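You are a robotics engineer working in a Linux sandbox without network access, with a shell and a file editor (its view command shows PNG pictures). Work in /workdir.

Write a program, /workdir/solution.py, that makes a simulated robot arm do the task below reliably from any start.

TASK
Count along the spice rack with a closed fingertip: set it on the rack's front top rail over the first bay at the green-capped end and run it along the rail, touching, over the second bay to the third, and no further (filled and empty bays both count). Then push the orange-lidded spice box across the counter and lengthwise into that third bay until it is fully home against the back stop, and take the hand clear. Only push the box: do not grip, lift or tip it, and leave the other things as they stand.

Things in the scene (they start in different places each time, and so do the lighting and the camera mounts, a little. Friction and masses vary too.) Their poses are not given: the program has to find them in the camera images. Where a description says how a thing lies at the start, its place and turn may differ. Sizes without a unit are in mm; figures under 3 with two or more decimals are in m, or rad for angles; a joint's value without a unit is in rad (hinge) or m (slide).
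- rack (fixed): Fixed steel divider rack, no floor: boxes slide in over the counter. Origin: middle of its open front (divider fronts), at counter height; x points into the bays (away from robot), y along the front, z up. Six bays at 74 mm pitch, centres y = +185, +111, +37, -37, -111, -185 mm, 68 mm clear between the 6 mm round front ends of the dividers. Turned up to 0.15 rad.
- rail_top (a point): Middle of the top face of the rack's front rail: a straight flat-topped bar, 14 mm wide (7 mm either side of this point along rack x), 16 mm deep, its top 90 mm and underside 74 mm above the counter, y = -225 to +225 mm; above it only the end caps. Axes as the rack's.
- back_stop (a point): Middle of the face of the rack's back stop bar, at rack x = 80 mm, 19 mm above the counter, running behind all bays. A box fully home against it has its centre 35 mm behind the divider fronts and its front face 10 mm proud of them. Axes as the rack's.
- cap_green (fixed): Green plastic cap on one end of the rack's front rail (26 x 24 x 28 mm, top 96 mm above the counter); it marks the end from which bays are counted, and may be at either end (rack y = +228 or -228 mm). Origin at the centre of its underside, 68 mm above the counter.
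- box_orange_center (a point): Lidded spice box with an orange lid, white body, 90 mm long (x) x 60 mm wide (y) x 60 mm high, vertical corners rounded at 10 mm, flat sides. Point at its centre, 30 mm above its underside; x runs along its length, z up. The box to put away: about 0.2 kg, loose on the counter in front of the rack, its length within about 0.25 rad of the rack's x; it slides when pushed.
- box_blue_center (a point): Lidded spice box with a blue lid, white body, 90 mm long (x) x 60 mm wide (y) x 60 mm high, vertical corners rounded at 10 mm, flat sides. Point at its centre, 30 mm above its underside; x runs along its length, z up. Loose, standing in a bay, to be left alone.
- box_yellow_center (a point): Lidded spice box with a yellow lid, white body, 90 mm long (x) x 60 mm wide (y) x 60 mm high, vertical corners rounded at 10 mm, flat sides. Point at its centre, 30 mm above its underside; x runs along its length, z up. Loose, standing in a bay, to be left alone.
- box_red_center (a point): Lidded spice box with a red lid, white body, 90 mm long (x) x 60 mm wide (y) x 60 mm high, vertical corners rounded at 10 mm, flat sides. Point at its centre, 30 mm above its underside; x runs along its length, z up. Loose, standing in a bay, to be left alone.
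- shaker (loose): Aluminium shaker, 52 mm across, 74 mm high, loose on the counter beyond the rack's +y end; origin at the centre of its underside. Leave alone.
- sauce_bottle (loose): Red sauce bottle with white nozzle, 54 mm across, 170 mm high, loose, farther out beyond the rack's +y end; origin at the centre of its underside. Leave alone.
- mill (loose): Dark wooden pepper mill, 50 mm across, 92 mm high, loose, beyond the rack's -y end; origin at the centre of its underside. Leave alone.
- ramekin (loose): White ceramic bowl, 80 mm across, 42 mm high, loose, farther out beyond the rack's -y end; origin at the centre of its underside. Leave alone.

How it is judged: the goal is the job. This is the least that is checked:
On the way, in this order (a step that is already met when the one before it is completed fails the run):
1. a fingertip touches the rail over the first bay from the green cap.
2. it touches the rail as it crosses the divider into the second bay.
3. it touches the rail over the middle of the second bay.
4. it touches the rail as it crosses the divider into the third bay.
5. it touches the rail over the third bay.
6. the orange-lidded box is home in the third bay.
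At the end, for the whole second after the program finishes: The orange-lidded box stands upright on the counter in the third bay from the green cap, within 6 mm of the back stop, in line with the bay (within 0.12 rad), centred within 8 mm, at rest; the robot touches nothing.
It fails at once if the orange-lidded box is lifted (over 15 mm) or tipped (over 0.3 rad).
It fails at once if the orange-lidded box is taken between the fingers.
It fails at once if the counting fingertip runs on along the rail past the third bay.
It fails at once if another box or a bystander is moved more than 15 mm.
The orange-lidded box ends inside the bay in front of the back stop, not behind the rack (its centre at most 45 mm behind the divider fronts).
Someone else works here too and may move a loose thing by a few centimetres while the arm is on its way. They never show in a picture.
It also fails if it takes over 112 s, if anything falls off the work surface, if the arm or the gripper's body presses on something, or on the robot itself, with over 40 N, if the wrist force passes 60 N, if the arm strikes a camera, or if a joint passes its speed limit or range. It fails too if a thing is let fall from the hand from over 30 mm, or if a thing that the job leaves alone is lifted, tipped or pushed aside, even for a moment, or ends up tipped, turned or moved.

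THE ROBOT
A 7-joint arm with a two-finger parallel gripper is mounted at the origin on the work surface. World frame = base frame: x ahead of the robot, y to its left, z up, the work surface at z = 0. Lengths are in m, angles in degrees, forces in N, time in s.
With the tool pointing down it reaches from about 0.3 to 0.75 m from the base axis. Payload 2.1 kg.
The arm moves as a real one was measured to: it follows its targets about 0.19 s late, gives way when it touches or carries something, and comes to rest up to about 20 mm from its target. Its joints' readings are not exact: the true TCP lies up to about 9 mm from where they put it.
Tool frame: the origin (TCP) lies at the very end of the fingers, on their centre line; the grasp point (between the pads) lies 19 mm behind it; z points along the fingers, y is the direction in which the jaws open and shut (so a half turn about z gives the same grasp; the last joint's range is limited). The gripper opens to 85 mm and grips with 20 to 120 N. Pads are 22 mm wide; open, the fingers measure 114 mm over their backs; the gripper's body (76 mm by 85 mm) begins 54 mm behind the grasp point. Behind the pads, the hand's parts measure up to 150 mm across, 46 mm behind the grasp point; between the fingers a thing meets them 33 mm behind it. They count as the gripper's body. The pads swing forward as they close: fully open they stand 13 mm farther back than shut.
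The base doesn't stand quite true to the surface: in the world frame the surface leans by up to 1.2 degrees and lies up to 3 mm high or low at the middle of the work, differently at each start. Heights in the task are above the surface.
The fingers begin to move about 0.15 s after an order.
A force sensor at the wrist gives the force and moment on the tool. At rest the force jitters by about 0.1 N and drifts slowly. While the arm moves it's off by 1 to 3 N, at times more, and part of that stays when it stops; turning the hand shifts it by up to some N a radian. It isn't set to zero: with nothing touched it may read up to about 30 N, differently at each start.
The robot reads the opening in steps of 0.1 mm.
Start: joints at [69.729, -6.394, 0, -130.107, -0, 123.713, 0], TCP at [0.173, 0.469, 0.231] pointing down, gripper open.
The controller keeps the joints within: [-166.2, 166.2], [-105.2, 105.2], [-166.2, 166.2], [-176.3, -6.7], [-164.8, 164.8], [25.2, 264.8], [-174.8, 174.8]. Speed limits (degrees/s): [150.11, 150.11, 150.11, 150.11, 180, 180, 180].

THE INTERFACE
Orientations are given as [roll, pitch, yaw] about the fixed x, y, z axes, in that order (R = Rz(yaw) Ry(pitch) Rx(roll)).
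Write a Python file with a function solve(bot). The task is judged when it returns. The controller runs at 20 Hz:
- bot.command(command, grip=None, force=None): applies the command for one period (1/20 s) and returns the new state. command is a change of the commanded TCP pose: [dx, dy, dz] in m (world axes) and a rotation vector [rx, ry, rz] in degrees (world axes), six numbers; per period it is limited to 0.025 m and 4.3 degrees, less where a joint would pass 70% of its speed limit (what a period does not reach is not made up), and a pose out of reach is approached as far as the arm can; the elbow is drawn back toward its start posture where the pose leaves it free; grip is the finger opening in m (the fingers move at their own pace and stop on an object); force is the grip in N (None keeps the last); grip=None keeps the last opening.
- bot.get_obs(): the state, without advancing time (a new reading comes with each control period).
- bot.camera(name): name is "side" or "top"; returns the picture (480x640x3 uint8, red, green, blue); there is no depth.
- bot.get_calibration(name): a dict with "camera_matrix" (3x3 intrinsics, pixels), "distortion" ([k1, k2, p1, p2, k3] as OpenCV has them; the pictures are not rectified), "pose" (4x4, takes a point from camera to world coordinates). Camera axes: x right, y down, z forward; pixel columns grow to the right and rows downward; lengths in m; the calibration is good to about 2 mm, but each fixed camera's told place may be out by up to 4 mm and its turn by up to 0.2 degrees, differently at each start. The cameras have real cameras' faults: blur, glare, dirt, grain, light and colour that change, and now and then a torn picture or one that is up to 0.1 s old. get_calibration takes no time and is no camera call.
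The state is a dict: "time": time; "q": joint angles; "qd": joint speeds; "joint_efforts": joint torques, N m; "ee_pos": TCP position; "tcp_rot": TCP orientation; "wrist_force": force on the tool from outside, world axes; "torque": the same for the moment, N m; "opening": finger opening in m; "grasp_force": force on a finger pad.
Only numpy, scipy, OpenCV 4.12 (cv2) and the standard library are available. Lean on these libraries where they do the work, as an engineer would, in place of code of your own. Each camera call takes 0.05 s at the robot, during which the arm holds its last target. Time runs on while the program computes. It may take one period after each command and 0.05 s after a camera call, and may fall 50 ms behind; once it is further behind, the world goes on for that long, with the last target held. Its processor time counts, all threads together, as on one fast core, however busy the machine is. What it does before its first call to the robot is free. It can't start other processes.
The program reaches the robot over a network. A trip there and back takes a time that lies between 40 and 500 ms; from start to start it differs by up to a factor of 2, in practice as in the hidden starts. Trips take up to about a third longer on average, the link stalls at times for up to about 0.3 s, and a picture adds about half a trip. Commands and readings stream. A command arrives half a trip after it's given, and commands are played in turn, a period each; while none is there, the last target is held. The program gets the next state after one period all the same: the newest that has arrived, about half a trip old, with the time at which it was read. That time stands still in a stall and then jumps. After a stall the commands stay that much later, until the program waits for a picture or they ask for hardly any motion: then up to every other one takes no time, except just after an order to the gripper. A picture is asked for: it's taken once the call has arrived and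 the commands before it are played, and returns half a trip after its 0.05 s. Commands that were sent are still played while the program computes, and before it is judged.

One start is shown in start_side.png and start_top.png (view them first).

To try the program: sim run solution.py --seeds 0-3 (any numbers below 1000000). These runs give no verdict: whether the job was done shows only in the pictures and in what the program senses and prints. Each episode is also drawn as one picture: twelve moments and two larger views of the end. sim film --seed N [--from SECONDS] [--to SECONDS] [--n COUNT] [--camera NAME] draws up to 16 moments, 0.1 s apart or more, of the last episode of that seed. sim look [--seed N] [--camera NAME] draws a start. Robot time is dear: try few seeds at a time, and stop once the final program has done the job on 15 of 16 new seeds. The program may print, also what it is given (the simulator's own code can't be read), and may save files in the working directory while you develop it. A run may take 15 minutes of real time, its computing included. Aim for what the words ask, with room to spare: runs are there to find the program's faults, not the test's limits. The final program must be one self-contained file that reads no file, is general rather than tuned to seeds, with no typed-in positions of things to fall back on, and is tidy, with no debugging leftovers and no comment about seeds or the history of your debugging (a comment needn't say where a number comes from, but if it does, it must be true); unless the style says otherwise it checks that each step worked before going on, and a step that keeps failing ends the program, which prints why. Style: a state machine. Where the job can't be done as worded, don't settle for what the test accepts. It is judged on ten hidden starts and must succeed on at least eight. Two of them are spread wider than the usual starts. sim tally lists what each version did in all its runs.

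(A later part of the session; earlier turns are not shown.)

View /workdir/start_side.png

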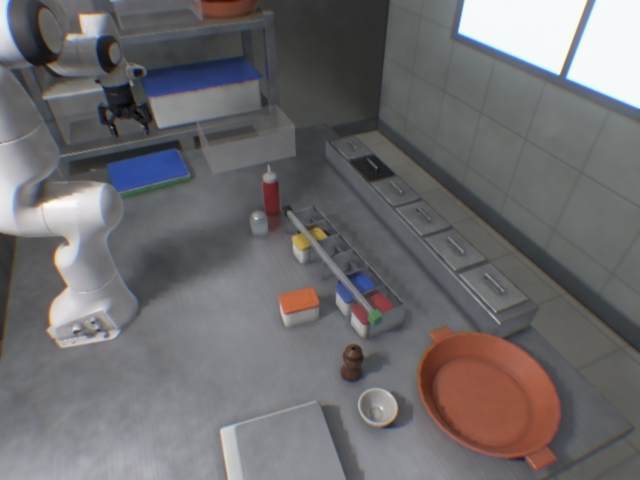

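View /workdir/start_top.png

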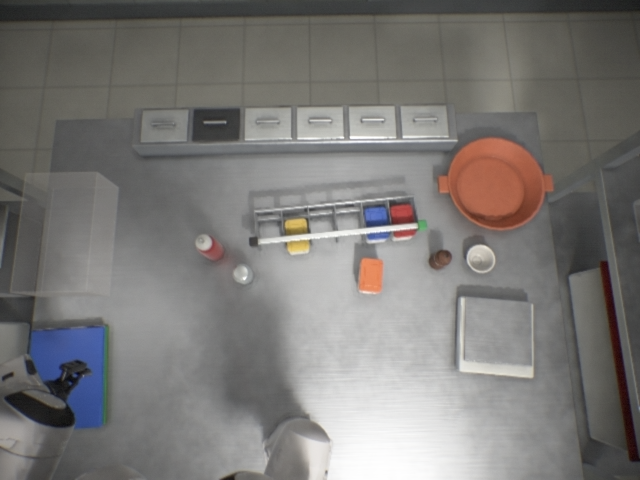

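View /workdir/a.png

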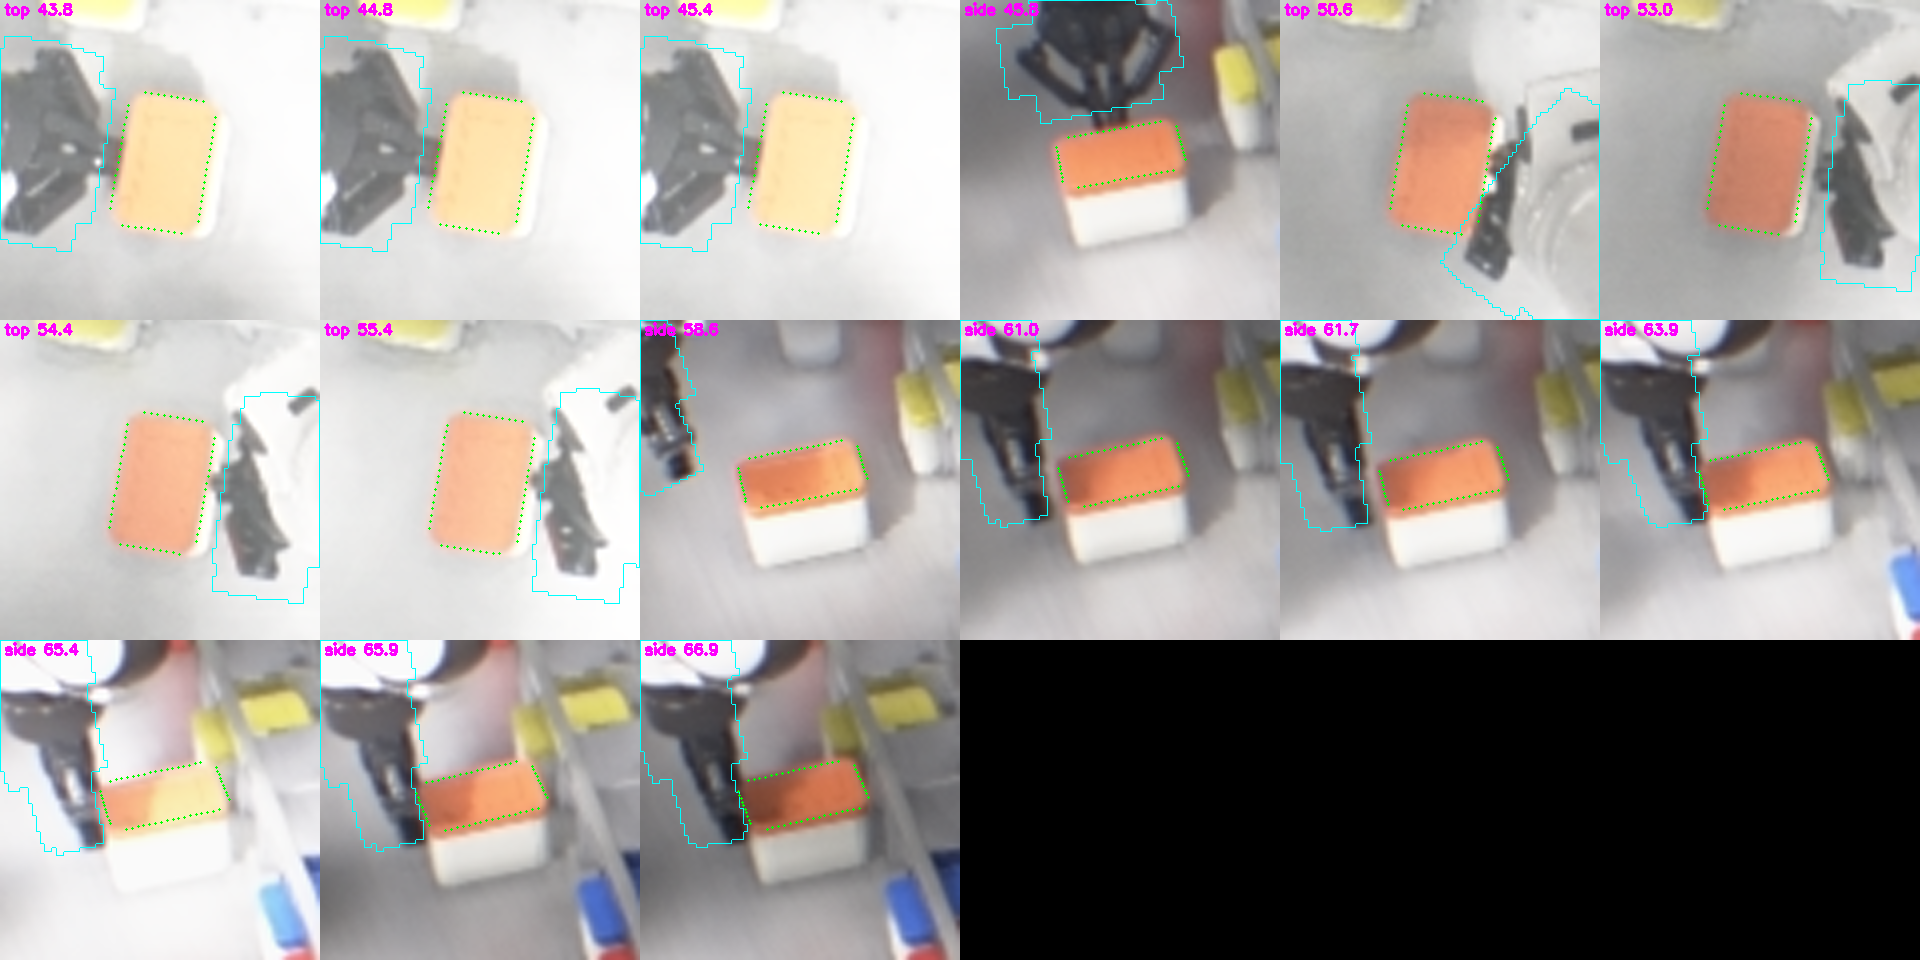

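```bash
cd /workdir; sim run dev.py --seeds 0-1; sim run dev.py --seeds 15
```

```text
seed 0: ran (84.05 s, 0.21 s of it while the program computed)
  peaks (forces smoothed over 0.04 s; joint_speed as a share of its limit): {'wrist_N': 18.54, 'joint_speed': 0.57}
  printed:
      0.0 s  survey
       1.0 survey [526.6 -67.8 -149.5] -1 [-95.7 162.5 78.2] 211.1
       1.4 see side [-96.1 163.3 117.3] [-95.7 162.5 78.2] tip [-429.4 514.9 228.6] [45 98]
      5.1 s  feel_rack
     15.0 s  count
       22.4 origin [-1.0 -8.2 1.9] [1.22N 16.53N 8.78N]
       29.9 count [7.0 -32.4 91.3] 6.42N
     30.6 s  plan
     30.6 s  square
       33.4 see top [-95.9 162.5 75.7] [-95.7 162.5 78.2] tip [-75.6 231.3 118.9] [45 100]
       35.8 see top [-95.4 162.1 72.3] [-95.9 162.5 75.7] tip [-75.7 210.9 32.3] [45 100]
       37.2 see top [-95.7 158.6 25.6] [-95.4 159.0 10.8] tip [-73.8 201.7 27.9] [45 100]
       37.2    contact [22.6 1.9] [326.6 -79.8 -235.7]
     37.2 s  plan
     37.2 s  slide
       39.1 see top [-95.4 158.0 9.0] [-95.7 158.6 25.6] tip [-90.9 208.0 20.5] [45 100]
       41.1 see top [-98.6 134.2 3.9] [-97.6 133.0 9.0] tip [-93.2 177.2 25.4] [45 100]
       41.1    contact [5.5 2.8] [-134.4 364.0 -326.0]
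       42.9 see top [-103.8 99.4 4.7] [-101.7 99.2 3.9] tip [-99.6 141.5 29.7] [45 100]
       42.9    contact [4.4 2.3] [67.8 390.9 -308.5]
       44.8 see top [-104.7 65.0 -7.3] [-107.0 64.4 4.7] tip [-100.8 106.8 27.1] [45 92]
       44.8    contact [3.8 2.1] [56.8 541.6 503.4]
       46.6 see top [-110.3 26.3 -35.5] [-107.9 30.0 -7.3] tip [-106.0 68.5 27.7] [45 100]
       46.6    contact [3.3 2.3] [-102.9 345.8 -394.4]
       48.1 see top [-111.4 2.7 -27.3] [-112.7 3.0 -35.5] tip [-107.9 44.8 27.4] [45 100]
       48.1    contact [2.7 2.3] [277.5 271.7 56.8]
       49.1 see top [-111.5 -0.7 -29.2] [-111.7 0.0 -27.3] tip [-107.9 41.4 27.3] [45 100]
       49.1    contact [2.8 2.4] [-34.3 337.4 569.2]
     49.1 s  plan
     49.1 s  drive
       52.6 see side [-111.9 -1.2 -54.1] [-111.5 -0.7 -29.2] tip [-194.5 -6.6 124.3] [45 100]
       55.1 see side [-110.4 -0.5 -50.5] [-111.7 -0.9 -46.6] tip [-183.5 8.7 29.6] [45 100]
       57.2 see side [-94.4 3.0 -20.3] [-89.2 -1.6 -49.3] tip [-146.2 2.6 26.5] [45 72]
       57.2    contact [-1.3 -4.3] [-193.7 416.9 332.6]
       58.6 see side [-73.0 3.8 -15.2] [-72.4 1.9 -20.3] tip [-124.5 1.3 26.9] [45 70]
       58.6    contact [-3.2 -4.6] [-201.2 474.2 393.2]
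       60.1 see side [-53.2 3.8 17.4] [-52.0 2.1 -15.2] tip [-103.6 -0.7 27.1] [45 66]
       60.1    contact [-3.7 -5.6] [-344.9 257.6 622.1]
     60.1 s  seat
       62.0 seat [-66.6 -4.3 26.8] [-387.6 434.6 501.8]
       64.0 seat [-28.8 -5.7 26.6] [-384.5 310.2 292.1]
       66.3 seated -2.5 [-18.5 -6.3 26.5] [-7.93N 1.27N 4.73N]
     66.3 s  check
       68.6 see top [34.4 0.5 99.9] [35.0 0.0 0.0] tip [-117.1 1.5 150.4] [45 85]
       69.0 see top [34.3 0.5 101.0] [35.0 0.0 0.0] tip [-118.6 1.6 149.1] [45 85]
             check failed: the box is not square against the back stop
     69.8 s  plan
     69.8 s  drive
       71.1 see side [30.7 5.5 178.6] [34.3 0.5 101.0] tip [-56.0 -4.6 117.7] [45 83]
       73.4 see side [31.0 7.4 112.4] [32.9 2.5 155.3] tip [-34.0 -7.0 32.3] [45 61]
       75.1 see side [31.9 6.3 109.0] [32.1 4.5 125.3] tip [-24.7 -1.2 26.8] [45 59]
       75.1    contact [-2.6 0.5] [106.1 430.3 377.5]
     75.1 s  seat
       76.0 seat [-25.0 -6.0 26.8] [24.6 402.1 287.9]
       76.8 seat [-25.8 -3.8 26.2] [-26.3 358.9 338.8]
       79.7 seated -2.1 [-18.9 -4.3 27.9] [-8.58N 1.38N 5.46N]
     79.7 s  check
       82.1 see top [34.4 0.5 97.2] [35.0 0.0 0.0] tip [-126.3 2.0 150.4] [45 85]
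       82.5 see top [34.5 0.6 93.3] [35.0 0.0 0.0] tip [-126.4 2.0 150.3] [45 85]
    Done: the orange box is home in the third bay.
    key 8002
seed 1: ran (64.64 s, 0.19 s of it while the program computed)
  peaks (forces smoothed over 0.04 s; joint_speed as a share of its limit): {'wrist_N': 20.01, 'joint_speed': 0.58}
  printed:
      0.0 s  survey
       1.1 survey [539.9 53.0 137.3] -1 [-105.7 -20.0 229.9] 266.7
       1.6 see side [-103.6 -23.5 229.0] [-105.7 -20.0 229.9] tip [-306.5 499.0 228.6] [45 100]
      4.9 s  feel_rack
     15.6 s  count
       23.5 origin [3.7 -11.7 0.4] [-3.21N 16.77N 9.10N]
       31.2 count [7.1 -33.9 89.9] 6.40N
     31.9 s  plan
     31.9 s  square
       34.7 see top [-105.4 -20.4 234.2] [-105.7 -20.0 229.9] tip [-117.6 -95.9 120.9] [45 100]
       37.3 see top [-105.5 -20.4 236.4] [-105.4 -20.4 234.2] tip [-123.3 -70.4 29.0] [45 100]
       38.9 see top [-105.2 -16.7 191.4] [-105.5 -10.1 35.5] tip [-122.8 -54.1 26.0] [45 100]
       39.7 see top [-105.3 -16.3 186.6] [-105.5 -10.1 35.5] tip [-122.9 -53.8 26.0] [45 100]
       39.7    contact [23.2 -6.6] [84.4 -387.2 -132.6]
       41.0 see top [-104.7 -7.2 64.5] [-105.3 -8.3 28.0] tip [-126.2 -41.5 24.1] [45 100]
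       41.0    contact [23.5 -6.5] [376.3 -412.9 75.7]
       42.1 see top [-104.8 -3.9 6.0] [-104.7 -4.5 9.7] tip [-128.6 -35.9 25.7] [45 100]
       42.1    contact [23.9 -7.1] [-54.9 -100.7 -407.9]
     42.1 s  plan
     42.1 s  drive
       45.8 see side [-105.5 -2.7 -24.1] [-104.8 -3.9 6.0] tip [-187.7 -0.8 128.0] [45 100]
       48.5 see side [-107.0 -3.8 -8.0] [-105.1 -3.4 -15.1] tip [-176.1 -8.8 29.0] [45 72]
       50.8 see side [-86.6 -1.5 -1.2] [-83.9 -2.5 -10.1] tip [-140.1 -4.5 26.8] [45 61]
       50.8    contact [-3.0 -2.4] [-0.99N -258.6 0.96N]
       52.3 see side [-64.4 -0.3 37.5] [-64.6 -1.2 -1.2] tip [-117.3 -4.3 26.9] [45 59]
       52.3    contact [-2.2 -3.1] [-1.03N -213.4 0.75N]
       53.6 see side [-52.9 0.5 54.7] [-52.0 0.0 37.5] tip [-104.5 -4.5 26.7] [45 61]
       53.6    contact [-2.5 -4.5] [-1.15N 24.7 375.0]
     53.6 s  seat
       55.8 seat [-66.0 -5.3 26.4] [-0.97N 17.5 245.4]
       57.8 seat [-28.7 -4.7 26.6] [-0.76N 70.8 -34.7]
       60.6 seated -3.2 [-17.8 -4.9 26.6] [-8.68N -1.11N 3.54N]
     60.6 s  check
       63.1 see top [35.6 2.7 61.5] [35.0 0.0 0.0] tip [-121.6 0.8 150.0] [45 88]
    Done: the orange box is home in the third bay.
    key 20418
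seed 0 drawn, picture: /workdir/pics/film_20_0.png
seed 1 drawn, picture: /workdir/pics/film_20_1.png
2 run
seed 15: ran (62.58 s, 0.07 s of it while the program computed)
  peaks (forces smoothed over 0.04 s; joint_speed as a share of its limit): {'wrist_N': 18.62, 'joint_speed': 0.67}
  printed:
      0.0 s  survey
       0.8 survey [599.3 91.2 -140.0] 1 [-111.3 -15.1 140.9] 172.2
       1.1 see side [-108.7 -17.4 158.7] [-111.3 -15.1 140.9] tip [-474.7 277.4 228.6] [45 100]
      3.4 s  feel_rack
     13.9 s  count
       20.6 origin [4.6 -5.6 4.9] [-5.26N -15.45N 8.91N]
       28.0 count [6.7 32.7 87.2] 5.40N
     28.6 s  plan
     28.6 s  square
       31.5 see top [-111.0 -16.2 129.4] [-111.3 -15.1 140.9] tip [-121.3 -87.0 116.8] [45 57]
       33.8 see top [-111.1 -14.2 135.1] [-111.0 -16.2 129.4] tip [-141.4 -65.6 36.5] [45 77]
       35.6 see top [-110.0 -12.7 86.6] [-111.1 -8.4 20.3] tip [-130.3 -50.2 26.8] [45 51]
       35.6    contact [22.9 -3.9] [-48.7 -170.2 555.8]
       36.5 see top [-109.2 -9.1 61.2] [-110.0 -9.1 13.0] tip [-131.1 -44.9 26.9] [45 50]
       36.5    contact [23.8 -4.9] [-273.7 -688.4 268.3]
       37.4 see top [-108.2 -5.7 17.8] [-109.2 -6.5 9.2] tip [-131.4 -41.1 27.0] [45 48]
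       37.4    contact [23.8 -4.0] [83.0 -183.8 264.2]
     37.4 s  plan
     37.4 s  slide
       39.3 see top [-108.7 -5.3 21.1] [-108.2 -5.7 17.8] tip [-105.9 -52.0 25.7] [45 59]
       40.6 see top [-108.9 -5.5 21.6] [-109.0 -3.0 21.1] tip [-102.6 -42.3 26.4] [45 51]
       40.6    contact [-5.7 -2.1] [24.5 -404.8 -18.3]
       41.5 see top [-109.0 -3.8 14.4] [-109.8 0.0 21.6] tip [-103.0 -38.2 26.7] [45 50]
       41.5    contact [-5.6 -4.6] [-190.5 -0.80N 164.6]
       42.3 see top [-109.9 -0.1 17.5] [-109.6 0.0 14.4] tip [-103.8 -34.2 26.7] [45 50]
       42.3    contact [-5.5 -4.8] [148.8 -0.82N -362.4]
     42.3 s  plan
     42.3 s  drive
       46.0 see side [-110.7 1.3 25.1] [-109.9 -0.1 17.5] tip [-184.2 7.5 119.3] [45 100]
       48.4 see side [-110.1 0.1 20.5] [-110.2 0.5 22.8] tip [-183.2 -9.1 31.9] [45 100]
       50.5 see side [-90.4 0.7 53.6] [-88.2 0.3 21.2] tip [-145.4 -0.8 27.1] [45 83]
       50.5    contact [0.9 -1.2] [-0.91N -461.5 1.07N]
       51.8 see side [-68.2 2.0 19.0] [-68.4 1.7 53.6] tip [-123.4 0.7 27.2] [45 79]
       51.8    contact [-0.4 -0.7] [-1.09N -215.1 0.87N]
       52.9 see side [-54.8 2.7 12.4] [-52.0 1.3 19.0] tip [-107.2 0.4 27.0] [45 79]
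       52.9    contact [-1.7 -3.5] [-0.75N -198.4 0.97N]
     52.9 s  seat
       54.8 seat [-67.8 -1.0 26.9] [-0.96N 201.6 1.24N]
       56.9 seat [-27.7 1.2 27.1] [-1.33N -162.9 1.59N]
       59.0 seated -1.1 [-19.9 0.8 27.4] [-7.31N 1.76N 3.89N]
     59.0 s  check
       61.2 see top [35.2 5.7 26.0] [35.0 0.0 0.0] tip [-118.8 -0.8 147.8] [45 77]
    Done: the orange box is home in the third bay.
    key 53931
seed 15 drawn, picture: /workdir/pics/film_21_15.png
1 run
```

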